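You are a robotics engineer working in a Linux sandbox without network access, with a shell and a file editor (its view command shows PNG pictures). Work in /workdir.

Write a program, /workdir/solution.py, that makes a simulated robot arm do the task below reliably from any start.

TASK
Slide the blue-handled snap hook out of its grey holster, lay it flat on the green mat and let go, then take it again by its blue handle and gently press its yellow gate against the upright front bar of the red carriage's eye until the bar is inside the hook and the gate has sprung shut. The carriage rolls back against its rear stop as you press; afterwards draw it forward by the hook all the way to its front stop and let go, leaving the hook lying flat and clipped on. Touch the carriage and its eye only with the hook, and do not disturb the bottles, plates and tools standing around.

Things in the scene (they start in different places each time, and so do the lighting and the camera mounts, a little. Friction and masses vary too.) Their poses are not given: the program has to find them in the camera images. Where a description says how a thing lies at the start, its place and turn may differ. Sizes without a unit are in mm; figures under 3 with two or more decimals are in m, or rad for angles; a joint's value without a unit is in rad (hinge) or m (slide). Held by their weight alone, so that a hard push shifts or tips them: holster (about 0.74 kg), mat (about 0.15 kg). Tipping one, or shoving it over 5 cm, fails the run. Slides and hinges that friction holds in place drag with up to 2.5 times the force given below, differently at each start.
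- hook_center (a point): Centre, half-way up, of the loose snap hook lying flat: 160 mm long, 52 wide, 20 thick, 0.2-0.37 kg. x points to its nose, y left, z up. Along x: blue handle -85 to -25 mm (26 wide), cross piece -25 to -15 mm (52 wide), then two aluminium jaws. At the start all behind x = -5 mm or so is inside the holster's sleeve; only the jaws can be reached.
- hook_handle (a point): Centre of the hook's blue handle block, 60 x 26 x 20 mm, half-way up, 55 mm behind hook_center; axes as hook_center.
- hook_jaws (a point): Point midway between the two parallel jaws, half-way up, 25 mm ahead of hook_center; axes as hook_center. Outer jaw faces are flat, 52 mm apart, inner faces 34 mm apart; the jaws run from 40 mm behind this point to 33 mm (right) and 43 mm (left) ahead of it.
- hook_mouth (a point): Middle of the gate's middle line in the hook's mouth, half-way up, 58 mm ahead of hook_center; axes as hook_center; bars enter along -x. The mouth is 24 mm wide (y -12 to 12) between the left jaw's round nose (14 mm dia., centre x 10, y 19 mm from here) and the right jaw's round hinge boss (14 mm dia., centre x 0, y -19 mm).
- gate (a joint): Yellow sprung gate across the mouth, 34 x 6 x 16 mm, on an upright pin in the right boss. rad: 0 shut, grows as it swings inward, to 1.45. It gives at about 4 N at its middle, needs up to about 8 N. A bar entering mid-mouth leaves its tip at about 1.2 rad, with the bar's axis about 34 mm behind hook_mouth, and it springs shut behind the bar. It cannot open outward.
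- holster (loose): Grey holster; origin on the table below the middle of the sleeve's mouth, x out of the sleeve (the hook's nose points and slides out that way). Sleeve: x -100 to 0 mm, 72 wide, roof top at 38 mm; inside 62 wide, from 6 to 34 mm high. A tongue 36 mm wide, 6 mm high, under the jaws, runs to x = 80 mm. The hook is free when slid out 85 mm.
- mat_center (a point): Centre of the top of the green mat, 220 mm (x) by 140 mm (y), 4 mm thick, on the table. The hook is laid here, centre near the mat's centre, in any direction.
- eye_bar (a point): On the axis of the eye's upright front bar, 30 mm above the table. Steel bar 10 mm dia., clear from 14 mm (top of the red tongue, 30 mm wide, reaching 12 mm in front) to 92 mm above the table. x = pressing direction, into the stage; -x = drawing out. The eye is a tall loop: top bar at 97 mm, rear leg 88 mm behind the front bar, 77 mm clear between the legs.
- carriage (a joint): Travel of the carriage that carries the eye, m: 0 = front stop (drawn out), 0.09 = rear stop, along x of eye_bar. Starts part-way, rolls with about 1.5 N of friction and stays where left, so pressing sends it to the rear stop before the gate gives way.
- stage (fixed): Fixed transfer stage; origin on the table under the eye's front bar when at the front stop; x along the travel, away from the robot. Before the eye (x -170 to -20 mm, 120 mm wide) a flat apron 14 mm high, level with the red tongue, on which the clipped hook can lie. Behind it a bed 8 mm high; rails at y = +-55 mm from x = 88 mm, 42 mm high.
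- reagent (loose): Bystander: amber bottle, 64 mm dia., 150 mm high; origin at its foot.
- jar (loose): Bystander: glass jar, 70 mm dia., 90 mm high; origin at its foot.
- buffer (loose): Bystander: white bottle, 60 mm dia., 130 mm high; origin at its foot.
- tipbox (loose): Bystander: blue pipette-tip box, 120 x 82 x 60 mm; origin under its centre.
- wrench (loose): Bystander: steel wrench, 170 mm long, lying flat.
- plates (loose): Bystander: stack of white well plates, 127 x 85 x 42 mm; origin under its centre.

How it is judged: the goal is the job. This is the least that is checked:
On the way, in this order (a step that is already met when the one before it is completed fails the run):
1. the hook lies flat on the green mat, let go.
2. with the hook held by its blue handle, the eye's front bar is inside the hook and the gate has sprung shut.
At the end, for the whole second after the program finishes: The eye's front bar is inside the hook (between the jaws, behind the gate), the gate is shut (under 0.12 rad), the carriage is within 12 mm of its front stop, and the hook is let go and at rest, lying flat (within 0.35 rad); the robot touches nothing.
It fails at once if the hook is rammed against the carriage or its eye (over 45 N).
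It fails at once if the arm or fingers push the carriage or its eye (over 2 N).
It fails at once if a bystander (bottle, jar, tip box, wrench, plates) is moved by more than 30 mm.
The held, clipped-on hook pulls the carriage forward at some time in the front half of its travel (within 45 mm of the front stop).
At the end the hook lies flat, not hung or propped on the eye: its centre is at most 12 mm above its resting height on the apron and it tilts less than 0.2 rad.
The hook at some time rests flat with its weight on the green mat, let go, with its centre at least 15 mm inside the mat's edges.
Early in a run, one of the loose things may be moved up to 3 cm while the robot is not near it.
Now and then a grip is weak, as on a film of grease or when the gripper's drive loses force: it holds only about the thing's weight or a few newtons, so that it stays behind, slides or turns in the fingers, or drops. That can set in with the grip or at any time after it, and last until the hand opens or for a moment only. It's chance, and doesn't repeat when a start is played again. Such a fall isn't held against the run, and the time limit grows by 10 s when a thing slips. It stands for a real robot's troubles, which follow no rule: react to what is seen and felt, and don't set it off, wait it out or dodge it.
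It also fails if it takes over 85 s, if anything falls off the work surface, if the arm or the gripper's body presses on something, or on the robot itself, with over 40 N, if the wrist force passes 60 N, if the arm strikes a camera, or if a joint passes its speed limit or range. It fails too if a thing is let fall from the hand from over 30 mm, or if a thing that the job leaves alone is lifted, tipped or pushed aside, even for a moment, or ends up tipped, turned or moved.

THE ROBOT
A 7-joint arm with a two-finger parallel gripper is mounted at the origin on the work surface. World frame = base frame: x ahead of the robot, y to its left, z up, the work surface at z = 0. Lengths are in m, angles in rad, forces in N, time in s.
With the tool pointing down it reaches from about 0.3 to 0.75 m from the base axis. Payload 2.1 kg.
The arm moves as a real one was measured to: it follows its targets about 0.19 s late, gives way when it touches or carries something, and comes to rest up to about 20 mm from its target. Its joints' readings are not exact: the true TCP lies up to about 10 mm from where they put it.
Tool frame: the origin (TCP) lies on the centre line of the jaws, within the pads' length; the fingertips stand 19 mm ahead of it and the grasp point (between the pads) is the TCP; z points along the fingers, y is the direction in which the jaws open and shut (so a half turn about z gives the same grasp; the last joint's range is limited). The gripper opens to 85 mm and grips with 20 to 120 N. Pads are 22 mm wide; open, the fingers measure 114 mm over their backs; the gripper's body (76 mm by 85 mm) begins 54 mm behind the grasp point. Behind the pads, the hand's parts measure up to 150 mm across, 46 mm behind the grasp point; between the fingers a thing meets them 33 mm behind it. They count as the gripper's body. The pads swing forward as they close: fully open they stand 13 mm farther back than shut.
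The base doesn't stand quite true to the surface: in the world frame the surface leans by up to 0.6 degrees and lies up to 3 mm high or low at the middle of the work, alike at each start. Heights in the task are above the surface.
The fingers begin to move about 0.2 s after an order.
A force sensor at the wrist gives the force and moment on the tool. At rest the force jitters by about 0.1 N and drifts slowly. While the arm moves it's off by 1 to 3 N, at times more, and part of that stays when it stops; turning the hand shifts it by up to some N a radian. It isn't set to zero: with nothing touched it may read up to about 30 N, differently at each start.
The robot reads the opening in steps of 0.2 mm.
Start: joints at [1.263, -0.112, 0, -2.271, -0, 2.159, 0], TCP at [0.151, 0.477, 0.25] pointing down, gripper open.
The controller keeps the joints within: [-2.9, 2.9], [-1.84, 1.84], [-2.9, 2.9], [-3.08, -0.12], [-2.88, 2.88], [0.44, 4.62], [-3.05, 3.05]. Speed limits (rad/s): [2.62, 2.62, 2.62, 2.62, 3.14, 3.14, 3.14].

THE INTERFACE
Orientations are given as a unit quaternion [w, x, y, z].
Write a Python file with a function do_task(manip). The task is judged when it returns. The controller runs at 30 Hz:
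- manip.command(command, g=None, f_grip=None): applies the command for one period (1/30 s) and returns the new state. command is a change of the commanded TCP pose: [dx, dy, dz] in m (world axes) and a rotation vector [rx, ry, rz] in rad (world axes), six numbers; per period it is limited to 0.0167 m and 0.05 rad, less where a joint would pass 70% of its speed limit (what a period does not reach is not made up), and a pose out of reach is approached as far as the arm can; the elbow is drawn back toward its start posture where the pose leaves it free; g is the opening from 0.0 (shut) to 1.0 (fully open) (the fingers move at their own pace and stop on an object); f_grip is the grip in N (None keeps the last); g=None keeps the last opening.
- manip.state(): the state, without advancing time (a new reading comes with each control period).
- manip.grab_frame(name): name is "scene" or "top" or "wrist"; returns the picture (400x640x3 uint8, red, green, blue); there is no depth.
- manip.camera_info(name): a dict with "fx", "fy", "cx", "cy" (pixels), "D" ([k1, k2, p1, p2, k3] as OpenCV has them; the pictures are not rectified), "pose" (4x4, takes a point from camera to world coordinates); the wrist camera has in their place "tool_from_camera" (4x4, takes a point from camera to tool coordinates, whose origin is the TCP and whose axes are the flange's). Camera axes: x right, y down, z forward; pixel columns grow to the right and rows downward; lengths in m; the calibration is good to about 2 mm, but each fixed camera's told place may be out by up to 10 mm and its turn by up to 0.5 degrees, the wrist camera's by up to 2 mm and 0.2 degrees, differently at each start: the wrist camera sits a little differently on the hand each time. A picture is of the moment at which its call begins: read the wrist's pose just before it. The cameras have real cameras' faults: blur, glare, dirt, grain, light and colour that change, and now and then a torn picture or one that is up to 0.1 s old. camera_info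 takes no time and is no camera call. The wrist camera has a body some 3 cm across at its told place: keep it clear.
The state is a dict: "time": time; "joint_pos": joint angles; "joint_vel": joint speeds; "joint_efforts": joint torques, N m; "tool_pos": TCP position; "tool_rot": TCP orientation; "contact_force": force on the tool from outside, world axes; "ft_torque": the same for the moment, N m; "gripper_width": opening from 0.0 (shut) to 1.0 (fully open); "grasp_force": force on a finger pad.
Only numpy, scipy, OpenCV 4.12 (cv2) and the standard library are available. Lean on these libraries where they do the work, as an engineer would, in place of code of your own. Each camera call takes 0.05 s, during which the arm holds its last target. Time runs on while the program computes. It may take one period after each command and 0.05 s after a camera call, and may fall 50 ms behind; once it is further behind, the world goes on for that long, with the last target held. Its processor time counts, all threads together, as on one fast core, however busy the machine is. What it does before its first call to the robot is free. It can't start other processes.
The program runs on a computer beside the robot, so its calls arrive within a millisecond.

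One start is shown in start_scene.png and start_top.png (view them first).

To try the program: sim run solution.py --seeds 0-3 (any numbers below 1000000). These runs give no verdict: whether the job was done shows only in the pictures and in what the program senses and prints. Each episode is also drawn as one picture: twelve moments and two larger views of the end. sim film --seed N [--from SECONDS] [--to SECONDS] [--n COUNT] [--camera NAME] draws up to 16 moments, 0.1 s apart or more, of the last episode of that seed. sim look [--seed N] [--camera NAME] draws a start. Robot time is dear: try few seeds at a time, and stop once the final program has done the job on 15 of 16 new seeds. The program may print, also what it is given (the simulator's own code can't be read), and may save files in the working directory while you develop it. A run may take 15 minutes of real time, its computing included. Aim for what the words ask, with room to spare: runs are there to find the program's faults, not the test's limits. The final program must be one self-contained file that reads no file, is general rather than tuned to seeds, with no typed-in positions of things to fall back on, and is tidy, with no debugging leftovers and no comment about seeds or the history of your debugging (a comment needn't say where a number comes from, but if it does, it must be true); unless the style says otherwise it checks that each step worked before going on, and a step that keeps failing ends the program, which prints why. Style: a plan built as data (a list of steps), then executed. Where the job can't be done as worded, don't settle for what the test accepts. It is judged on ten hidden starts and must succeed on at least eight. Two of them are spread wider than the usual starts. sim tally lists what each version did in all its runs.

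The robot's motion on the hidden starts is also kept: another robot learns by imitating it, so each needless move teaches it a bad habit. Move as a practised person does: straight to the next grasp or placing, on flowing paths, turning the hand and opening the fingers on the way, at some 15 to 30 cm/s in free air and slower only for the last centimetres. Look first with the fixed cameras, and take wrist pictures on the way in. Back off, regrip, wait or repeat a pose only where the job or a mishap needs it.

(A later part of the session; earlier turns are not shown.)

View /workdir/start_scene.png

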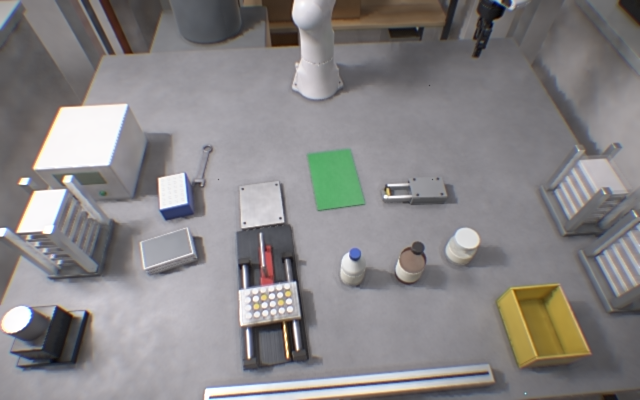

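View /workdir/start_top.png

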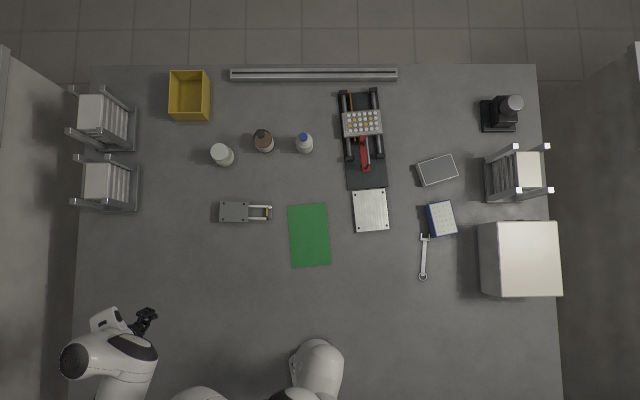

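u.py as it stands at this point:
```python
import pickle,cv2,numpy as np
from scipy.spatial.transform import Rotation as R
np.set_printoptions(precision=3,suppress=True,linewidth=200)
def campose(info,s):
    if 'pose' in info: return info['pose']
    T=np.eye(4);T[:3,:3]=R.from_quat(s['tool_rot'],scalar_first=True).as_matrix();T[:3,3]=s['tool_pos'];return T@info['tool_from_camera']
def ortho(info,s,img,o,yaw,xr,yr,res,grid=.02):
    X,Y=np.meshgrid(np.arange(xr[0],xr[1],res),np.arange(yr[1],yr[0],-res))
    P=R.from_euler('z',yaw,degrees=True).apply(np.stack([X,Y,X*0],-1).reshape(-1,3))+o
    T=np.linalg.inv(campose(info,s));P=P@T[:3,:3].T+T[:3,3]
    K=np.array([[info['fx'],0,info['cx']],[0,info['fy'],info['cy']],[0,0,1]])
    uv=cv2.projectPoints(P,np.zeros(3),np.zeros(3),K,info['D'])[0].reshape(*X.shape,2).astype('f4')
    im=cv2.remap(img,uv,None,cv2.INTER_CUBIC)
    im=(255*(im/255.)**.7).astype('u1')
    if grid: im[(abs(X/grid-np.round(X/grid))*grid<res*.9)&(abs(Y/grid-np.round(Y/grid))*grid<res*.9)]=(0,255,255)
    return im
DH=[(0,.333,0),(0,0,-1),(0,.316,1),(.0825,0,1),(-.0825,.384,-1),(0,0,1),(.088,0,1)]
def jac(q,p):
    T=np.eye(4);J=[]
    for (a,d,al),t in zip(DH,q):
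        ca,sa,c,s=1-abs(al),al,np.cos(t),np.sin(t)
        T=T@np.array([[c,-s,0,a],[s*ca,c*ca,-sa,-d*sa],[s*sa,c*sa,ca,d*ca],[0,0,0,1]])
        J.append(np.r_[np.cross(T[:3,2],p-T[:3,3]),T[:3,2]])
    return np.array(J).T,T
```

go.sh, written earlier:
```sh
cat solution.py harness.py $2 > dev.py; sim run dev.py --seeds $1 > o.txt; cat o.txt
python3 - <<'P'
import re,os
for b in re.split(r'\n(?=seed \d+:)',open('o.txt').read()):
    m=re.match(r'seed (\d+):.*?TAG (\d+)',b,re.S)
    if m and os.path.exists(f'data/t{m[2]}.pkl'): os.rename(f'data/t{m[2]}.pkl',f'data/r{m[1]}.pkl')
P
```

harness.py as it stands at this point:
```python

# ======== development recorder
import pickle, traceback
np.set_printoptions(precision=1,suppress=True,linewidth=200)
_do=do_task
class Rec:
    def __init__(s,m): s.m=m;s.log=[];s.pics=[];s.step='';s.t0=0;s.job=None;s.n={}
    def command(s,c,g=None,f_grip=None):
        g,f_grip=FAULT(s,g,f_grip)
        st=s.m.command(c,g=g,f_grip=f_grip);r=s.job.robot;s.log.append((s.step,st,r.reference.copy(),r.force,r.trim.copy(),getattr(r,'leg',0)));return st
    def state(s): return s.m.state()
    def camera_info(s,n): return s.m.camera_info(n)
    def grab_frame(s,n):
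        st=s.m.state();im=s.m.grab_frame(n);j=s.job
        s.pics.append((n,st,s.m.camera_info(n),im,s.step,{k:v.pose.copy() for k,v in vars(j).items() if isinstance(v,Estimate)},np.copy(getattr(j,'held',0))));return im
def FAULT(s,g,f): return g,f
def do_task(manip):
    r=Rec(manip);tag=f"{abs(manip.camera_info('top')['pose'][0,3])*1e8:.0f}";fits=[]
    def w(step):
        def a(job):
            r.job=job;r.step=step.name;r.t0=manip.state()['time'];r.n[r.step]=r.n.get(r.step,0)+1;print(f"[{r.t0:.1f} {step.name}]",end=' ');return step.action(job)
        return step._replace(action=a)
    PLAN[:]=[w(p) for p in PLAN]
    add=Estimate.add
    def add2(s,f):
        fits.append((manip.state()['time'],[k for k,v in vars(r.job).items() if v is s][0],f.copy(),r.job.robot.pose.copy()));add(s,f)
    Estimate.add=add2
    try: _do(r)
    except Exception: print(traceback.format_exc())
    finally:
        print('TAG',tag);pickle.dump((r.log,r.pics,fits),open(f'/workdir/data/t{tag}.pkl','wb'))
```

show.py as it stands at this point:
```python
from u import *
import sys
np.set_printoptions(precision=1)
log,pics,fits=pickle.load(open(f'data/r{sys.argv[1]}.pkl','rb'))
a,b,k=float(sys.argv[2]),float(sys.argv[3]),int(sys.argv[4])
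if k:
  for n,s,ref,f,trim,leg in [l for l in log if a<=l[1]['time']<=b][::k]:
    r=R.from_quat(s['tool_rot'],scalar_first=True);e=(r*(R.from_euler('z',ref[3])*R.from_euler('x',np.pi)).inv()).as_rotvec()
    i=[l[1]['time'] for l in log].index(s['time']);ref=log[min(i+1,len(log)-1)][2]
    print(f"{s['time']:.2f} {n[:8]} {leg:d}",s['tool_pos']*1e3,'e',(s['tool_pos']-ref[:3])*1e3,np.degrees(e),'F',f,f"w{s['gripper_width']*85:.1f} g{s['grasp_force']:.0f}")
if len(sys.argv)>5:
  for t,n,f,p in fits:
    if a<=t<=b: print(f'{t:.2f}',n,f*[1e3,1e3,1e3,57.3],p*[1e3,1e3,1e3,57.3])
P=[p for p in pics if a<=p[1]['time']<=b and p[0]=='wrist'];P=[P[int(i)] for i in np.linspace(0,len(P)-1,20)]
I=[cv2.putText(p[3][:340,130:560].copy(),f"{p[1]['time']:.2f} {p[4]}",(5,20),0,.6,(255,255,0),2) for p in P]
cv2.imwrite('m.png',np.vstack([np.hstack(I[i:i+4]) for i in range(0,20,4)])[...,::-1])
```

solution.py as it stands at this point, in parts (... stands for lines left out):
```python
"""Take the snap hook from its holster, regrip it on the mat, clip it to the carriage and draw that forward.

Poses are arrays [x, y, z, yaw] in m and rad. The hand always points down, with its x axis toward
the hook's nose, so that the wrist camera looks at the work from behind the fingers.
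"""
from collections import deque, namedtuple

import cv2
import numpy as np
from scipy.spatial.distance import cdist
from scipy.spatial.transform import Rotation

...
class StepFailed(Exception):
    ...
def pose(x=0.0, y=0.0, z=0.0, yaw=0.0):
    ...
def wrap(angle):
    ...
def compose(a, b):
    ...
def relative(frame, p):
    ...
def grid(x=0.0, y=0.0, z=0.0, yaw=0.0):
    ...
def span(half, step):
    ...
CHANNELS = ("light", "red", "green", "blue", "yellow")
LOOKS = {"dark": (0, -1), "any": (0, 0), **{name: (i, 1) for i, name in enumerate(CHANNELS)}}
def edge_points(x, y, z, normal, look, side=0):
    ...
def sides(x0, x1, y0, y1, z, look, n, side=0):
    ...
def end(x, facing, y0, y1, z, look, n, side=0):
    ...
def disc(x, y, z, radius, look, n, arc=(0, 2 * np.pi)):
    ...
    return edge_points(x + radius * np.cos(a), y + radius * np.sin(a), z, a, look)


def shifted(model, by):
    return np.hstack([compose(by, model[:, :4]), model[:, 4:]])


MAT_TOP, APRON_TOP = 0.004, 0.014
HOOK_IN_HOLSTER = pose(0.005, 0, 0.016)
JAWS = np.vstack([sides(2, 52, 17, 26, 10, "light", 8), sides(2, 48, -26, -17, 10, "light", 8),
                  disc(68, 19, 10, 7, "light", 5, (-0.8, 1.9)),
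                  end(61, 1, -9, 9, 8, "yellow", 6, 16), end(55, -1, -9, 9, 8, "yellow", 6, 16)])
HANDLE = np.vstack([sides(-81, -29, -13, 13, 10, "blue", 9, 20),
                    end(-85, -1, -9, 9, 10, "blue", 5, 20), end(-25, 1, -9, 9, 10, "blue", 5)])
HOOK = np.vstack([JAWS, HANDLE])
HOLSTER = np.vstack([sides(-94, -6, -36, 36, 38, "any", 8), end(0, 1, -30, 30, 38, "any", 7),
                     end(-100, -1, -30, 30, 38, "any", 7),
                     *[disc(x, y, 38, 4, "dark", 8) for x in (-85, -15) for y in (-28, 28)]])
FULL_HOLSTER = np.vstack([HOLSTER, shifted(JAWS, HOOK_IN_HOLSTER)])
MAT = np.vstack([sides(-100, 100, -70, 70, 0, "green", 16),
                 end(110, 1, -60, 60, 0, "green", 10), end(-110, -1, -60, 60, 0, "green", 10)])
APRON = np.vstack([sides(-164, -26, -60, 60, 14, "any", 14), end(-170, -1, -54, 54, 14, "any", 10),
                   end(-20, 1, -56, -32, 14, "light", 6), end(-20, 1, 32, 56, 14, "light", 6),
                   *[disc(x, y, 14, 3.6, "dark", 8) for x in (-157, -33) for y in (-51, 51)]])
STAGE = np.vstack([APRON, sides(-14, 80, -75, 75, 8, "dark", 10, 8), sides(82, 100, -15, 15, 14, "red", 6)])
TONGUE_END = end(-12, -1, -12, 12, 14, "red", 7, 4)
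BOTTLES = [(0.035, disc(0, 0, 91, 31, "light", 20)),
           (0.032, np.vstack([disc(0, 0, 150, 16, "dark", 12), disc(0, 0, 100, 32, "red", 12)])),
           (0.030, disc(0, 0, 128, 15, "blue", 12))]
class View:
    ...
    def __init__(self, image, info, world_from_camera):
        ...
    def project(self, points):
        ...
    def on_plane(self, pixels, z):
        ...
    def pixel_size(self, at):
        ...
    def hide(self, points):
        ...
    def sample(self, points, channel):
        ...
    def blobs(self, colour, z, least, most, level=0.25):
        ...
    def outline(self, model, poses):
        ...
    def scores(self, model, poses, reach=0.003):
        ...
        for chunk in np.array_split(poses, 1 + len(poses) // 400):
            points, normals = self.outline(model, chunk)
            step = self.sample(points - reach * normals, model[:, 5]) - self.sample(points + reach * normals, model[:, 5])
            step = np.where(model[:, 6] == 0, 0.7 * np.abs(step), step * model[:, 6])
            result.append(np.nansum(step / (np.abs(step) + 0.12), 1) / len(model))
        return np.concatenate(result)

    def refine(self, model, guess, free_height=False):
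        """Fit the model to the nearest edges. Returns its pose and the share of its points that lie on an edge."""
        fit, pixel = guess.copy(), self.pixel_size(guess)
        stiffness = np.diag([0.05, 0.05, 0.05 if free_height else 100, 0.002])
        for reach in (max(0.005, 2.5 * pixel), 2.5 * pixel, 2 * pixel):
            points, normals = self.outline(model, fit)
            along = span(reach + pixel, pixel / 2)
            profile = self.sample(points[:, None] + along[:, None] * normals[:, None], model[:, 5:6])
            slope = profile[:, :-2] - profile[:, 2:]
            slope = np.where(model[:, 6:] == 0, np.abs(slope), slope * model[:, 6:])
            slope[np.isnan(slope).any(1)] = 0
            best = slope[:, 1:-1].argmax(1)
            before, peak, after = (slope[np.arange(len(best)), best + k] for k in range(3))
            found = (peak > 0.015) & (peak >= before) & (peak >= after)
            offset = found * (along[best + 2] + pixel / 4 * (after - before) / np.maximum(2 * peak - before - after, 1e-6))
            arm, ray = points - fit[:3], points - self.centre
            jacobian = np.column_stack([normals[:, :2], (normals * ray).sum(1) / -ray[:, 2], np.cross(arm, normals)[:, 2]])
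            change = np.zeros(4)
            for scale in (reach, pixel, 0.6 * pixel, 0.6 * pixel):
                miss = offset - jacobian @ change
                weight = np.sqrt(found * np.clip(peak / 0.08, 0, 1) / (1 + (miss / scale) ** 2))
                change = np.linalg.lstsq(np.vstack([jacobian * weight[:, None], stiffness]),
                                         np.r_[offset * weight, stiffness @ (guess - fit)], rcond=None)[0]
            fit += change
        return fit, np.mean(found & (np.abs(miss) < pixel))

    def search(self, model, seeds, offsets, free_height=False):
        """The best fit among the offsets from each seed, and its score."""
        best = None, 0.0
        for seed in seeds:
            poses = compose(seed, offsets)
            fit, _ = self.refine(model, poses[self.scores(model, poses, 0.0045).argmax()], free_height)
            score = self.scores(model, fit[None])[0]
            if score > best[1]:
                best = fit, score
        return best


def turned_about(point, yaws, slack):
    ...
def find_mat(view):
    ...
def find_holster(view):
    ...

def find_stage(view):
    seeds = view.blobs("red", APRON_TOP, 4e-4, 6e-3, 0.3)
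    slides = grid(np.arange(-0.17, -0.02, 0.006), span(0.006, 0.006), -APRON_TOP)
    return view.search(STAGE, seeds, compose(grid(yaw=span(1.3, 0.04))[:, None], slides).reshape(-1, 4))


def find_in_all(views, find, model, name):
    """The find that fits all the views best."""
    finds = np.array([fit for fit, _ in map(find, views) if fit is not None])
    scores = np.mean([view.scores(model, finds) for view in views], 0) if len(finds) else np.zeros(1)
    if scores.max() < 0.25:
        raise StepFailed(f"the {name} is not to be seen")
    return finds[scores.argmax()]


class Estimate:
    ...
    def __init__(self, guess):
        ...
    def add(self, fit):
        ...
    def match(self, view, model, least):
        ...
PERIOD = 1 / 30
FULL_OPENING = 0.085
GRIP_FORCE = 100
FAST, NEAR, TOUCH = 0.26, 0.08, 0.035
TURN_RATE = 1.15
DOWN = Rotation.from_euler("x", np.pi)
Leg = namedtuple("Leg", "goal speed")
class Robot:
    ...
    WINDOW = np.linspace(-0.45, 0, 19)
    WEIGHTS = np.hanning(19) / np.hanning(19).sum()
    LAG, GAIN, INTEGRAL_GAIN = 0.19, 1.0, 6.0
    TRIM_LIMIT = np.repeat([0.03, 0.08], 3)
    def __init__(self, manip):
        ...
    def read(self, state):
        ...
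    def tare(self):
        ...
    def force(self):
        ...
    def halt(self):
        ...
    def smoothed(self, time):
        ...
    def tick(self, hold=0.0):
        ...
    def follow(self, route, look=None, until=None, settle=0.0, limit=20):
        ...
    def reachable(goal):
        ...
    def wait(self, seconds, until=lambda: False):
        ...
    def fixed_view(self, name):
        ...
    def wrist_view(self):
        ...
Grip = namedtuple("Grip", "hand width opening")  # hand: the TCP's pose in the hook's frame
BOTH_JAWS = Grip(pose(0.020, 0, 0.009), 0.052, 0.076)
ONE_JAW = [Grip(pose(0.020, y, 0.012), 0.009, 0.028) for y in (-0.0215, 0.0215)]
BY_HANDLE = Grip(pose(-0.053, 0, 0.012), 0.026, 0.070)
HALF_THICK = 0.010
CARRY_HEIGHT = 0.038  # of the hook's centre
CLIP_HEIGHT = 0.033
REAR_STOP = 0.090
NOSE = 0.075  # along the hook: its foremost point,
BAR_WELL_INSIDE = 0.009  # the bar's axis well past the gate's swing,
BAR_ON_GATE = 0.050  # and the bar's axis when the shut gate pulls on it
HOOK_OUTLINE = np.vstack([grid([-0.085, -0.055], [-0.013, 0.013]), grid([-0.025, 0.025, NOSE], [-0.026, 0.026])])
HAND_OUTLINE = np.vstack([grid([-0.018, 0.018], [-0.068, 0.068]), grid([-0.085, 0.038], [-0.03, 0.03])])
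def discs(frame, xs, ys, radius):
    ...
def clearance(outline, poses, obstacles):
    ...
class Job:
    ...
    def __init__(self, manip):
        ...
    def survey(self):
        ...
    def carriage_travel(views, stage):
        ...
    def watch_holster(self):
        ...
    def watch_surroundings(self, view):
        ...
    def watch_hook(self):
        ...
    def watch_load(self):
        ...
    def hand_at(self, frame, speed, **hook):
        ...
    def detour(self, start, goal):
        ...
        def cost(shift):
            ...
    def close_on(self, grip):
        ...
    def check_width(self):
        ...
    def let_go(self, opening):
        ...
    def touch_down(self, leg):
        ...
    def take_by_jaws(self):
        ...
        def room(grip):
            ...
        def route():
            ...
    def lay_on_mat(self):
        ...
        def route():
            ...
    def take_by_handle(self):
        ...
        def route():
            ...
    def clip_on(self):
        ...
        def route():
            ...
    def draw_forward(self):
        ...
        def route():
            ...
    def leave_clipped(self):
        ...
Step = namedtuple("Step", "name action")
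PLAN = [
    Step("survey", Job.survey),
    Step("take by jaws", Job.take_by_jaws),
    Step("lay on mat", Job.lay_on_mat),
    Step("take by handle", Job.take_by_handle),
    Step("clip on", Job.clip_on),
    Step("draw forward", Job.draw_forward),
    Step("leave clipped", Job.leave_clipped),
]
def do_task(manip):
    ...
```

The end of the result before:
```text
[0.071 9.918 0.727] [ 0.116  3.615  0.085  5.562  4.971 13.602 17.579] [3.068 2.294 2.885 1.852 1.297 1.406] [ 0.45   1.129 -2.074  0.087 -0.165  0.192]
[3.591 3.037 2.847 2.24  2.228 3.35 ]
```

```bash
cd /workdir; python3 - <<'E'
from u import *
log,pics,fits=pickle.load(open('data/r3.pkl','rb'))
I=[]
for t in (8.95,9.2,9.45):
    f=min((f for f in fits if f[1]=='hook'),key=lambda f:abs(f[0]-t))[2]
    p=min(pics,key=lambda p:abs(p[1]['time']+.05-t))
    I.append(ortho(p[2],p[1],p[3],f[:3],np.degrees(f[3]),(-.1,.1),(-.04,.04),.0002,.01))
cv2.imwrite('m.png',np.vstack(I)[...,::-1])
E
```

View /workdir/m.png

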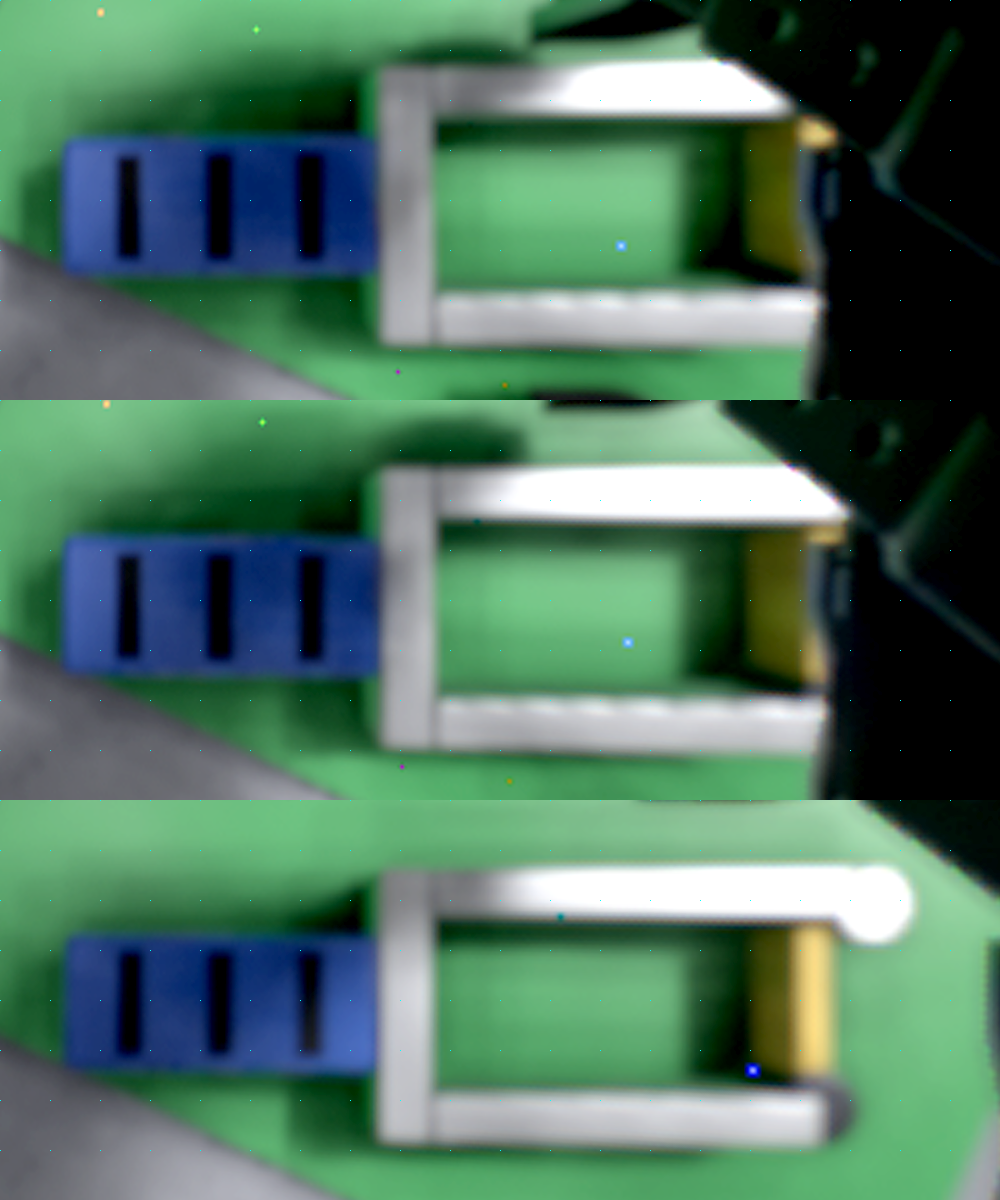

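```bash
cd /workdir; python3 - <<'E'
s=open('solution.py').read()
def rep(a,b):
    global s
    assert s.count(a)==1,a
    s=s.replace(a,b)
rep('''end(-25, 1, -9, 9, 10, "blue", 5)])
''','''end(-25, 1, -9, 9, 10, "blue", 5),
                    end(-15, 1, -9, 9, 10, "light", 4),
                    *[end(x + 2.5 * facing, facing, -7, 7, 10, "dark", 4) for x in (-73, -55, -37) for facing in (-1, 1)]])
''')
a=s.index('    def refine');b=s.index('    def search')
s=s[:a]+'''    def refine(self, model, guess, free_height=False):
        """Fit the model to the nearest edges by reweighted least squares.

        The unknowns are the pose and the width by which bright patches bleed into dark ones.
        """
        fit, pixel = guess.copy(), self.pixel_size(guess)
        stiffness = np.diag([0.05, 0.05, 0.03 if free_height else 100, 0.002, 1])
        rows = np.arange(len(model))
        for reach in (max(0.004, 2.5 * pixel), 3 * pixel, 2.5 * pixel):
            points, normals = self.outline(model, fit)
            along = span(reach + pixel, pixel / 2)
            profile = self.sample(points[:, None] + along[:, None] * normals[:, None], model[:, 5:6])
            fall = profile[:, :-2] - profile[:, 2:]
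            fall[np.isnan(fall).any(1)] = 0
            slope = np.where(model[:, 6:] == 0, np.abs(fall), fall * model[:, 6:])
            best = slope[:, 1:-1].argmax(1) + 1
            before, peak, after = (slope[rows, best + k] for k in (-1, 0, 1))
            found = (peak > 0.015) & (peak >= before) & (peak >= after)
            bend = np.maximum(2 * peak - before - after, 1e-6)
            offset = found * (along[best + 1] + pixel / 4 * (after - before) / bend)
            ray = points - self.centre
            jacobian = np.column_stack([normals[:, :2], (normals * ray).sum(1) / -ray[:, 2],
                                        np.cross(points - fit[:3], normals)[:, 2], np.sign(fall[rows, best])])
            change = np.zeros(5)
            for scale in (reach, pixel, 0.6 * pixel, 0.6 * pixel):
                miss = offset - jacobian @ change
                weight = np.sqrt(found * np.clip(peak / 0.08, 0, 1) / (1 + (miss / scale) ** 2))
                change = np.linalg.lstsq(np.vstack([jacobian * weight[:, None], stiffness]),
                                         np.r_[offset * weight, stiffness @ np.r_[guess - fit, 0]], rcond=None)[0]
            fit += change[:4]
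        return fit

'''+s[b:]
rep('fit, _ = self.refine(model, poses[self.scores(model, poses, 0.0045).argmax()], free_height)','fit = self.refine(model, poses[self.scores(model, poses, 0.004).argmax()], free_height)')
s=s[:s.index('def find_in_all')]+'''def find_hook(view):
    handle = pose(-0.055, 0, 0.008)
    seeds = view.blobs("blue", 0.022, 3e-4, 3.5e-3, 0.3)
    return view.search(HOOK, seeds, turned_about(handle, span(np.pi, 0.05), 0.008))


def find_in_all(views, find, model, least=0.25):
    """Of the finds in the views, the one that fits them all best; None if there is no good one."""
    finds = np.array([fit for fit, _ in map(find, views) if fit is not None])
    if len(finds):
        scores = np.mean([view.scores(model, finds) for view in views], 0)
        if scores.max() > least:
            return finds[scores.argmax()]
    return None


def carriage_travel(views, stage):
    """Where the red tongue's end puts the carriage, by the view that shows it best; None if it is hidden."""
    travels = np.arange(-0.008, REAR_STOP + 0.008, 0.001)
    scores = np.max([view.scores(TONGUE_END, compose(stage, grid(travels))) for view in views], 0)
    return travels[scores.argmax()] if scores.max() > 0.4 else None


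class Estimate:
    """A thing's pose: a first guess, then the median of the latest fits, so that a stale picture is outvoted."""

    def __init__(self, guess):
        self.pose, self.fits = guess.copy(), []

    def add(self, fit):
        self.fits.append(fit)
        self.pose = np.median(self.fits[-3:], 0)

    def match(self, view, model, least):
        """The model's fit near the present pose or, as the thing may have been moved, somewhat farther off."""
        for reach, turn, enough in ((0.009, 0.04, least + 0.15), (0.048, 0.16, least)):
            step = 0.003 if reach < 0.01 else 0.004
            offsets = grid(span(reach, step), span(reach, step), 0, span(turn, 0.04))
            fit, score = view.search(model, [self.pose], offsets, free_height=True)
            if score > enough and abs(fit[2] - self.pose[2]) < 0.025:
                return fit
        return None


# ---------------------------------------------------------------- the robot

PERIOD = 1 / 30
FULL_OPENING = 0.085
GRIP_FORCE = 90
FAST, NEAR, PRESS, TOUCH = 0.25, 0.07, 0.05, 0.02  # m/s
TURN_RATE = 1.1
DOWN = Rotation.from_euler("x", np.pi)

Leg = namedtuple("Leg", "goal speed")


class Robot:
    """Smooth, accurate moves: a guide point runs along the legs of a route, a sliding window rounds off
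    its path, and feedback on the measured pose takes out the arm's friction and sag."""

    WINDOW = np.linspace(-0.4, 0, 17)
    WEIGHTS = np.hanning(17) / np.hanning(17).sum()
    LAG, GAIN, INTEGRAL_GAIN = 0.21, 0.3, 2.6
    TRIM_LIMIT = np.repeat([0.03, 0.08], 3)

    def __init__(self, manip):
        self.manip = manip
        self.forces = deque([self.read(manip.state())["contact_force"]], maxlen=3)
        self.target = self.pose[:3].copy(), self.rotation
        self.trim = np.zeros(6)
        self.opening = FULL_OPENING
        self.leg = 0
        self.halt()
        self.tare()

    def read(self, state):
        self.time = state["time"]
        self.rotation = Rotation.from_quat(state["tool_rot"], scalar_first=True)
        ahead = self.rotation.apply([1, 0, 0])
        self.pose = pose(*state["tool_pos"], np.arctan2(ahead[1], ahead[0]))
        self.width = state["gripper_width"] * FULL_OPENING
        return state

    def tare(self):
        self.zero_force = np.median(self.forces, 0)

    @property
    def force(self):
        """Force on the hand since the last tare, less brief spikes: ahead, left, up."""
        return compose(pose(yaw=-self.pose[3]), pose(*(np.median(self.forces, 0) - self.zero_force)))[:3]

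    def halt(self):
        self.guide = self.reference = self.pose.copy()
        self.trail = deque([(self.time, self.guide)], maxlen=30)

    def smoothed(self, time):
        times, guides = zip(*self.trail)
        return np.array([np.interp(time + self.WINDOW, times, axis) @ self.WEIGHTS for axis in np.transpose(guides)])

    def tick(self, hold=0.0):
        """One control period; hold is how much longer than that the target will stand."""
        self.read(self.manip.state())
        elapsed = self.time - self.trail[-1][0]
        if elapsed > 0.2:
            elapsed = PERIOD
            self.trail.append((self.time - PERIOD, self.trail[-1][1]))
        self.trail.append((self.time, self.guide))
        self.reference = self.smoothed(self.time - self.LAG)
        upright = Rotation.from_euler("z", self.reference[3]) * DOWN
        error = np.r_[self.reference[:3] - self.pose[:3], (upright * self.rotation.inv()).as_rotvec()]
        self.trim = np.clip(self.trim + self.INTEGRAL_GAIN * elapsed * error, -self.TRIM_LIMIT, self.TRIM_LIMIT)
        correction = self.trim + self.GAIN * error
        aim = self.smoothed(self.time + (PERIOD + hold) / 2)
        turn = Rotation.from_rotvec(correction[3:]) * Rotation.from_euler("z", aim[3]) * DOWN * self.target[1].inv()
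        shift, turn = aim[:3] + correction[:3] - self.target[0], turn.as_rotvec()
        shift /= max(1, np.linalg.norm(shift) / 0.015)
        turn /= max(1, np.linalg.norm(turn) / 0.049)
        self.target = self.target[0] + shift, Rotation.from_rotvec(turn) * self.target[1]
        state = self.read(self.manip.command(np.r_[shift, turn], g=self.opening / FULL_OPENING, f_grip=GRIP_FORCE))
        self.forces.append(state["contact_force"])

    def follow(self, route, look=None, until=None, settle=0.0, limit=20):
        """Run along route(), a list of legs that is asked for anew each period so that it follows the estimates.

        look() is called a few times a second to take a picture. Returns True if until() stopped the move.
        Without settle, it returns while the hand still moves, so that the next route flows on from this one.
        """
        self.leg, arrived = 0, None
        last = next_look = self.manip.state()["time"]
        while arrived is None or self.time < arrived + settle:
            legs, now = route(), self.manip.state()["time"]
            budget, last = np.clip(now - last, PERIOD, 0.1), now
            while budget > 0:
                goal, speed = legs[self.leg]
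                gap = self.reachable(goal) - self.guide
                needed = max(np.linalg.norm(gap[:3]) / speed, abs(gap[3]) / TURN_RATE, 1e-6)
                self.guide = self.guide + gap * min(1, budget / needed)
                budget -= needed
                if budget > 0 and self.leg == len(legs) - 1:
                    arrived = arrived or now
                    break
                self.leg += int(budget > 0)
            looking = look is not None and now >= next_look
            self.tick(0.05 * looking)
            if until and until():
                self.halt()
                return True
            if np.linalg.norm(self.force) > limit:
                raise StepFailed(f"the hand met {np.linalg.norm(self.force):.0f} N")
            if looking:
                next_look = now + 0.24
                look()
        return False

    @staticmethod
    def reachable(goal):
        """The goal with its yaw kept within the last joint's range."""
        bearing = np.arctan2(goal[1], goal[0])
        return pose(*goal[:3], np.clip(wrap(goal[3]), max(bearing - 3.0, -3.0), min(bearing + 3.0, 3.0)))

    def wait(self, seconds, until=lambda: False):
        deadline = self.manip.state()["time"] + seconds
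        while self.time < deadline and not until():
            self.tick()
        return until()

    def fixed_view(self, name):
        info = self.manip.camera_info(name)
        return View(self.manip.grab_frame(name), info, np.array(info["pose"]))

    def wrist_view(self):
        """A wrist picture with the gripper's body, pads and links left out."""
        self.read(self.manip.state())
        info, tool = self.manip.camera_info("wrist"), np.eye(4)
        tool[:3, :3], tool[:3, 3] = self.rotation.as_matrix(), self.pose[:3]
        view = View(cv2.medianBlur(self.manip.grab_frame("wrist"), 3), info, tool @ info["tool_from_camera"])
        half = self.width / 2
        tip = 0.020 - 0.013 * (self.width / FULL_OPENING) ** 2
        parts = [grid([-0.003, 0.04], [-0.07, 0.07], [-0.046, -0.1])]
        for side in (-1, 1):
            parts.append(grid([-0.012, 0.012], side * (half + np.array([0.001, 0.012])), [tip, tip - 0.045]))
            parts.append(grid([-0.018, 0.02], side * (half + np.array([0.001, 0.035])), [tip - 0.045, -0.09]))
        view.hide([self.rotation.apply(part[:, :3]) + self.pose[:3] for part in parts])
        return view


# ---------------------------------------------------------------- the job

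Grip = namedtuple("Grip", "hand width opening")  # hand: the TCP's pose in the hook's frame
BOTH_JAWS = Grip(pose(0.019, 0, 0.009), 0.052, 0.078)
ONE_JAW = [Grip(pose(0.019, y, 0.013), 0.009, 0.028) for y in (-0.0215, 0.0215)]
BY_HANDLE = Grip(pose(-0.054, 0, 0.012), 0.026, 0.056)
PAD_GIVE = 0.002

HALF_THICK = 0.010
CARRY_HEIGHT, CLIP_HEIGHT = 0.038, 0.034  # of the hook's centre
FREE_OF_SLEEVE = 0.102  # x of the hook in the holster's frame
NOSE = 0.075  # along the hook: its foremost point,
BAR_WELL_INSIDE = 0.009  # the bar's axis when well past the gate's swing,
BAR_ON_GATE = 0.050  # and the bar's axis when the shut gate pulls on it
HOOK_OUTLINE = np.vstack([grid([-0.085, -0.055], [-0.013, 0.013]), grid([-0.025, 0.025, NOSE], [-0.026, 0.026])])
HAND_OUTLINE = np.vstack([grid([-0.018, 0.018], [-0.068, 0.068]), grid([-0.085, 0.038], [-0.03, 0.03])])


def discs(frame, xs, ys, radius):
    centres = compose(frame, grid(xs, ys))[:, :2]
    return np.column_stack([centres, np.full(len(centres), radius)])


def clearance(outline, poses, obstacles):
    """Least distance, at each pose, between an outline and discs given as rows of x, y, radius."""
    points = compose(poses[:, None], outline).reshape(-1, 4)[:, :2]
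    return (cdist(points, obstacles[:, :2]) - obstacles[:, 2]).reshape(len(poses), -1).min(1)


def require(condition, complaint):
    if not condition:
        raise StepFailed(complaint)


class Job:
    """What is known of the scene, and the steps that act on it."""

    def __init__(self, manip):
        self.robot = Robot(manip)
        self.camera_shift = np.zeros(2)
        self.stage = self.holster = self.hook = None  # estimates
        self.mat = self.bottles = self.travel = None
        self.grip = self.held = None  # the grip in use, and the TCP's measured pose in the hook's frame
        self.in_hand, self.doubts = [], 0
        self.laid = self.clipped = False

    @property
    def load(self):
        """Pose of the held hook."""
        return compose(self.robot.pose, -self.held)

    def in_holster(self, hook):
        x, y, _, yaw = relative(self.holster.pose, hook)
        return -0.03 < x < FREE_OF_SLEEVE - 0.008 and abs(y) < 0.04 and abs(yaw) < 0.6

    def on_mat(self, hook):
        ends = [relative(self.mat, compose(hook, pose(x)))[:2] for x in (-0.05, 0.03)]
        return np.all(np.abs(ends) < [0.1, 0.065]) and np.all(np.abs(relative(self.mat, hook)[:2]) < [0.075, 0.038])

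    # ---- looking

    def fixed_views(self):
        top, scene = self.robot.fixed_view("top"), self.robot.fixed_view("scene")
        top.centre[:2] += self.camera_shift
        scene.centre[:2] -= self.camera_shift
        return [top, scene]

    def watch_holster(self):
        view = self.robot.wrist_view()
        fit = self.holster.match(view, FULL_HOLSTER, 0.36)
        if fit is not None:
            holster = view.refine(HOLSTER, fit, free_height=True)
            self.holster.add(holster)
            hook, score = view.search(JAWS, [compose(holster, HOOK_IN_HOLSTER)],
                                      grid(span(0.012, 0.003), span(0.006, 0.003), 0, span(0.08, 0.04)))
            if score > 0.3:
                self.hook.add(hook)

    def watch_hook(self):
        hidden = self.in_holster(self.hook.pose)
        fit = self.hook.match(self.robot.wrist_view(), JAWS if hidden else HOOK, 0.42 if hidden else 0.33)
        if fit is not None:
            self.hook.add(pose(*fit[:2], self.holster.pose[2] + HOOK_IN_HOLSTER[2], fit[3]) if hidden else fit)

    def watch_load(self):
        """Follow the hook in the fingers, and the stage once it is near."""
        if self.in_holster(self.load):
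            return
        robot = self.robot
        view = robot.wrist_view()
        fit, score = view.search(HANDLE, [self.load], grid(span(0.024, 0.002), span(0.004, 0.002)), free_height=True)
        steady = score > 0.28
        if steady:
            held = pose(*-(robot.rotation * DOWN).inv().apply(compose(fit, pose(-0.055))[:3] - robot.pose[:3]))
            self.in_hand.append(held - pose(0.055))
            slid = self.in_hand[-1][0] - self.grip.hand[0]
            sunk = self.in_hand[-1][2] - self.held[2]
            steady = abs(slid) < 0.012 and abs(sunk) < 0.009
            DEBUG(robot.time, score, self.in_hand[-1], self.held, fit[3] - robot.pose[3])
        self.doubts = 0 if steady else self.doubts + 1
        if steady and len(self.in_hand) >= 3:
            self.held[0] = np.median(self.in_hand[-3:], 0)[0]
        require(self.doubts < 2, "the hook has slipped in the fingers")
        if self.grip is BY_HANDLE and np.linalg.norm(robot.pose[:2] - self.stage.pose[:2]) < 0.25:
            fit = self.stage.match(view, APRON, 0.3)
            if fit is not None:
                self.stage.add(fit)

    # ---- handling

    def hook_to(self, frame, speed, **where):
        """The leg that brings the held hook to a pose in a frame."""
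        return Leg(compose(compose(frame, pose(**where)), self.held), speed)

    def detour(self, start, goal):
        """The least shift of the half-way point that keeps hook and hand clear between two poses of the hook."""
        obstacles = np.vstack([self.bottles, discs(self.holster.pose, [-0.08, -0.05, -0.02], [-0.016, 0.016], 0.028),
                               discs(self.stage.pose, [0.1, 0.14, 0.18], [-0.055, 0.055], 0.024),
                               discs(self.stage.pose, self.travel + np.array([0, 0.03, 0.06]), 0, 0.008)])

        def cost(shift):
            via = (start + goal) / 2 + shift
            path = np.vstack([np.linspace(start, via, 10), np.linspace(via, goal, 10)])
            length = np.linalg.norm(np.diff(path[:, :2], axis=0), axis=1).sum()
            room = np.minimum(clearance(HOOK_OUTLINE, path, obstacles),
                              clearance(HAND_OUTLINE, compose(path, self.held), self.bottles) - 0.015)
            return length + 2 * np.maximum(0.018 - room, 0).sum() + 0.01 * np.linalg.norm(shift)

        return min(grid(span(0.08, 0.02), span(0.08, 0.02)), key=cost)

    def grasp(self, grip, look, hover):
        """Go to the hook, watching it on the way in, and close on it."""
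        robot = self.robot
        start, first_goal = robot.pose, robot.reachable(compose(self.hook.pose, grip.hand))
        clear = pose(*start[:2], max(start[2], first_goal[2] + hover), start[3])

        def route():
            goal = compose(self.hook.pose, grip.hand)
            if robot.pose[2] > goal[2] + 0.022:
                robot.opening = grip.opening
            return [Leg(clear, 0.13), Leg(goal + pose(z=hover), 0.17), Leg(goal + pose(z=0.03), 0.13),
                    Leg(goal + pose(z=0.01), NEAR), Leg(goal, 0.04)]

        gap = first_goal + pose(z=hover) - clear
        unwatched = 1 - 0.12 / max(np.linalg.norm(gap[:3]), 1e-6)
        if unwatched > 0 and start[2] == clear[2]:
            robot.opening = grip.opening
            clear = clear + gap * [unwatched, unwatched, unwatched, max(unwatched, 0.75)]
            robot.follow(lambda: [Leg(clear, FAST)], limit=30)
        robot.tare()
        robot.follow(route, look, settle=0.25)
        require(len(self.hook.fits) >= 2, "the wrist camera did not find the hook")
        there = robot.wait(1.2, lambda: np.all(np.abs(relative(robot.guide, robot.pose)) < [0.004, 0.003, 0.003, 0.04]))
        require(there, "the hand did not get to the hook")
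        robot.tare()
        robot.opening = 0
        self.grip, self.held, self.in_hand, self.doubts = grip, grip.hand.copy(), [], 0
        robot.wait(1.2, lambda: robot.width < grip.width + 0.001)
        robot.wait(0.1)
        self.held[[0, 2]] = relative(self.hook.pose, robot.pose)[[0, 2]]  # the pads centre and square the hook
        self.check_grip()

    def check_grip(self):
        require(abs(self.robot.width + PAD_GIVE - self.grip.width) < 0.005, "the hook is not between the fingers")

    def touch_down(self, depth, force=5):
        """Sink slowly until the hook bears on something."""
        robot = self.robot
        below = robot.guide - pose(z=depth)
        robot.tare()
        return robot.follow(lambda: [Leg(below, TOUCH)], until=lambda: robot.force[2] > force, settle=0.5, limit=35)

    def let_go(self):
        robot, grip = self.robot, self.grip
        self.hook, self.grip = Estimate(self.load), None
        robot.opening = grip.opening
        require(robot.wait(1.5, lambda: robot.width > grip.width + 0.004), "the fingers did not open")

    # ---- steps

    def survey(self):
        """Find everything with the fixed cameras, first shifting the two so that they agree."""
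        views = self.fixed_views()
        finds = [[find(view)[0] for view in views] for find in (find_mat, find_stage)]
        gaps = [(b - a)[:2] for a, b in finds if a is not None and b is not None]
        gaps = [gap for gap in gaps if np.linalg.norm(gap) < 0.05]
        require(gaps, "the fixed cameras do not agree")
        shift = np.mean(gaps, 0) / 2
        self.camera_shift += shift
        views[0].centre[:2] += shift
        views[1].centre[:2] -= shift
        stage = find_in_all(views, find_stage, STAGE)
        holster = find_in_all(views, find_holster, FULL_HOLSTER)
        self.mat = find_in_all(views, find_mat, MAT)
        for name, found in (("stage", stage), ("holster", holster), ("mat", self.mat)):
            require(found is not None, f"the {name} is not to be seen")
        self.stage, self.holster = Estimate(stage), Estimate(holster)
        self.hook = Estimate(compose(holster, HOOK_IN_HOLSTER))
        self.travel = carriage_travel(views, stage)
        require(self.travel is not None, "the carriage is not to be seen")
        places = pose(*(holster + self.mat)[:2] / 2) + grid(span(0.36, 0.006), span(0.42, 0.006))
        self.bottles = np.array([[*places[sum(view.scores(model, places, 0.005) for view in views).argmax(), :2], radius]
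                                 for radius, model in BOTTLES])

    def take_by_jaws(self):
        """Grip across both jaws or, where a bottle stands close, the one jaw that keeps the hand farther from it."""
        slide = compose(self.hook.pose, grid(np.linspace(0, 0.12, 7)))

        def room(grip):
            return clearance(HAND_OUTLINE, compose(slide, grip.hand), self.bottles).min()

        grip = BOTH_JAWS if room(BOTH_JAWS) > 0.035 else max(ONE_JAW, key=room)
        seated = np.linalg.norm((relative(self.holster.pose, self.hook.pose) - HOOK_IN_HOLSTER)[:2]) < 0.01
        self.grasp(grip, self.watch_holster if seated else self.watch_hook, 0.085)

    def lay_on_mat(self):
        robot = self.robot
        mat, score = find_mat(robot.fixed_view("scene"))
        if score > 0.4:
            self.mat = mat - pose(*self.camera_shift)
        start, table = self.load, self.holster.pose[2]
        spot = pose(*self.mat[:2], table + MAT_TOP + HALF_THICK, self.stage.pose[3])
        above = pose(*spot[:2], table + CARRY_HEIGHT, spot[3])
        legs, ahead = [], 0.0
        if self.in_holster(start):
            out = FREE_OF_SLEEVE - relative(self.holster.pose, start)[0]
            legs = [self.hook_to(start, NEAR, x=min(out, 0.015), z=0.002), self.hook_to(start, 0.12, x=out, z=0.003)]
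            ahead = out + 0.015
        lifted = compose(start, pose(ahead, 0, max(above[2] - start[2] - 0.004, 0.008)))
        via = (lifted + above) / 2 + self.detour(lifted, above)
        legs += [self.hook_to(lifted, 0.12), self.hook_to(via, FAST), self.hook_to(above, FAST),
                 self.hook_to(spot, PRESS, z=0.008)]
        robot.follow(lambda: legs, self.watch_load, self.check_grip, limit=25)
        require(self.touch_down(0.02), "the hook did not touch the mat")
        self.check_grip()
        self.let_go()

    def take_by_handle(self):
        def look():
            self.watch_hook()
            if not self.laid and len(self.hook.fits) >= 3:
                require(self.on_mat(self.hook.pose), "the hook does not lie on the mat")
                self.laid = True

        self.grasp(BY_HANDLE, look, 0.04)

    def clip_on(self):
        """Line the hook up before the eye and press on until the bar, at the rear stop, is well past the gate."""
        robot, stage = self.robot, self.stage
        if not stage.fits:
            stage.pose[2] = self.load[2] - HALF_THICK - MAT_TOP
        lifted = pose(*self.load[:2], stage.pose[2] + CLIP_HEIGHT, self.load[3])
        x, y = relative(stage.pose, lifted)[:2]
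        line_up, speed, shift = self.travel - NOSE - 0.03, FAST, pose()
        if abs(y) < 0.04 and x > line_up:
            line_up, speed = max(line_up, min(x - 0.04, REAR_STOP - NOSE - 0.03)), NEAR
        else:
            shift = self.detour(lifted, compose(stage.pose, pose(line_up)))

        def approach():
            before = compose(stage.pose, pose(line_up, 0, CARRY_HEIGHT))
            return [self.hook_to(lifted, 0.1), self.hook_to((lifted + before) / 2 + shift + pose(z=0.004), speed),
                    self.hook_to(before, min(speed, 0.17)),
                    self.hook_to(stage.pose, PRESS, x=line_up + 0.025, z=CLIP_HEIGHT)]

        robot.follow(approach, self.watch_load, self.check_grip, limit=25)
        require(len(stage.fits) >= 2, "the wrist camera did not find the stage")
        robot.tare()
        robot.follow(lambda: [self.hook_to(stage.pose, PRESS, x=REAR_STOP - NOSE - 0.005, z=CLIP_HEIGHT),
                              self.hook_to(stage.pose, 0.035, x=REAR_STOP - BAR_WELL_INSIDE, z=CLIP_HEIGHT)],
                     self.watch_load, self.check_grip, settle=0.35, limit=18)
        require(relative(stage.pose, self.load)[0] > REAR_STOP - BAR_WELL_INSIDE - 0.009, "the hook stopped short")
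        self.clipped, self.travel = True, REAR_STOP

    def draw_forward(self):
        """Pull until the front stop holds the hook back, which it can only do through the shut gate."""
        robot, stage = self.robot, self.stage
        lifted = pose(*compose(robot.guide, -self.held)[:2], stage.pose[2] + CLIP_HEIGHT, self.load[3])

        def route():
            return [self.hook_to(lifted, NEAR), self.hook_to(stage.pose, NEAR, x=0.01 - BAR_ON_GATE, z=CLIP_HEIGHT),
                    self.hook_to(stage.pose, TOUCH, x=-0.016 - BAR_ON_GATE, z=CLIP_HEIGHT - 0.004)]

        def at_stop():
            self.check_grip()
            return robot.force[0] > 8 and relative(stage.pose, self.load)[0] < 0.007 - BAR_ON_GATE

        if not robot.follow(route, self.watch_load, at_stop, settle=0.6):
            self.clipped = False
            raise StepFailed("the hook did not meet the front stop")
        self.travel = 0.0

    def lay_on_apron(self):
        robot = self.robot
        slack = compose(robot.guide, pose(0.0015, 0, -0.002))
        robot.follow(lambda: [Leg(slack, TOUCH)], limit=35)
        require(self.touch_down(0.018), "the hook did not touch the apron")
        self.let_go()

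    def withdraw(self):
        """Lift the hand away, seeing on the way that the hook lies round the bar at the front stop."""
        robot, travels = self.robot, []

        def look():
            self.watch_hook()
            if robot.pose[2] > away[2] - 0.02:
                travels.append(carriage_travel([robot.wrist_view()], self.stage.pose))

        away = robot.pose + pose(z=0.12)
        robot.tare()
        robot.follow(lambda: [Leg(away, 0.18)], look, settle=0.7, limit=35)
        x, y, z, yaw = relative(self.hook.pose, self.stage.pose)
        DEBUG(robot.time, 0, relative(self.hook.pose, self.stage.pose), travels, 0)
        require(0.025 < x < BAR_ON_GATE + 0.007 and abs(y) < 0.017, "the hook does not lie round the bar")
        require(-z < APRON_TOP + HALF_THICK + 0.009, "the hook does not lie flat")

    # ---- after a mishap

    def recover(self):
        """Put down what may still be in the hand, lift the hand and see where the hook lies."""
        robot = self.robot
        robot.halt()
        if self.bottles is None:
            return
        if self.grip is not None:
            if robot.width > self.grip.width / 2:
                self.put_down()
            self.let_go()
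        above = pose(*robot.pose[:2], max(robot.pose[2], self.holster.pose[2] + 0.12), robot.pose[3])
        robot.follow(lambda: [Leg(above, 0.15)], settle=0.55, limit=np.inf)
        self.relocate()

    def put_down(self):
        robot = self.robot
        x, y = relative(self.stage.pose, self.load)[:2]
        on_stage = abs(y) < 0.085 and x > -0.24
        pressing = on_stage and not self.clipped and x > self.travel - NOSE
        ease = max(0.005, x - (REAR_STOP - NOSE)) if pressing else 0.0
        floor = self.stage.pose[2] + APRON_TOP if on_stage else self.holster.pose[2] + MAT_TOP
        eased = compose(robot.pose, pose(-ease))
        low = eased - pose(z=max(self.load[2] - HALF_THICK - floor - 0.008, 0))
        robot.follow(lambda: [Leg(eased, PRESS), Leg(low, 0.035)], until=lambda: robot.force[2] > 15, limit=np.inf)
        below = robot.guide - pose(z=0.011)
        robot.follow(lambda: [Leg(below, TOUCH)], until=lambda: robot.force[2] > 8, settle=0.3, limit=np.inf)

    def relocate(self):
        view, last = self.robot.wrist_view(), self.hook.pose
        hook, score = find_hook(view)
        if not self.laid:
            slides = grid(np.arange(0, FREE_OF_SLEEVE, 0.003), span(0.012, 0.003), 0, span(0.16, 0.04))
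            sheathed, sheathed_score = view.search(JAWS, [compose(self.holster.pose, HOOK_IN_HOLSTER)], slides)
            if score < 0.45 < sheathed_score:
                hook, score = sheathed, sheathed_score
        if score < 0.35:
            views = self.fixed_views()
            hook = find_in_all(views, find_hook, HOOK, 0.2)
            holster = None if self.laid else find_in_all(views, find_holster, FULL_HOLSTER)
            if hook is None and holster is not None:
                self.holster, hook = Estimate(holster), compose(holster, HOOK_IN_HOLSTER)
        self.hook = Estimate(last if hook is None else hook)
        x, y = relative(self.stage.pose, compose(self.hook.pose, pose(0.025)))[:2]
        self.clipped = self.clipped and abs(y) < 0.03 and x > -0.04

    def resume_at(self):
        """The step to go on with after a recovery."""
        if self.bottles is None:
            return "survey"
        return "take by handle" if self.laid or self.on_mat(self.hook.pose) else "take by jaws"


Step = namedtuple("Step", "name action done", defaults=[lambda job: False])
PLAN = [
    Step("survey", Job.survey),
    Step("take by jaws", Job.take_by_jaws),
    Step("lay on mat", Job.lay_on_mat),
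    Step("take by handle", Job.take_by_handle),
    Step("clip on", Job.clip_on, done=lambda job: job.clipped),
    Step("draw forward", Job.draw_forward),
    Step("lay on apron", Job.lay_on_apron),
    Step("withdraw", Job.withdraw),
]
TRIES = 4


def do_task(manip):
    job, failures, index = Job(manip), Counter(), 0
    while index < len(PLAN):
        step = PLAN[index]
        try:
            if not step.done(job):
                step.action(job)
            index += 1
        except StepFailed as failure:
            failures[step.name] += 1
            print(f"'{step.name}' failed: {failure}")
            try:
                job.recover()
                require(failures[step.name] < TRIES, f"'{step.name}' failed {TRIES} times: {failure}")
            except StepFailed as reason:
                print(f"Giving up: {reason}")
                return
            index = [step.name for step in PLAN].index(job.resume_at())
    print("Done: the hook lies clipped on, with the carriage at its front stop.")
'''
rep('import deque,','import Counter, deque,')
rep('MAT_TOP, APRON_TOP = 0.004, 0.014\n','MAT_TOP, APRON_TOP, REAR_STOP = 0.004, 0.014, 0.090\n')
open('solution.py','w').write(s)
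h=open('harness.py').read()
h=h.replace("def FAULT(","DBG=[]\ndef DEBUG(*a): DBG.append([np.copy(x) for x in a])\ndef FAULT(").replace("(r.log,r.pics,fits)","(r.log,r.pics,fits,DBG)")
open('harness.py','w').write(h)
h=open('show.py').read().replace('log,pics,fits=','log,pics,fits,dbg=').replace("P=[p for p in pics if a","""if len(sys.argv)>5:
  for t,sc,x,y,w in dbg:
    if a<=t<=b: print(f'{t:.2f} {sc:.2f}',x*1e3,np.array(y,float)*1e3,f'{w*57.3:.1f}')
P=[p for p in pics if a""")
open('show.py','w').write(h)
E
bash go.sh 3; python3 show.py 3 0 99 5 f
```

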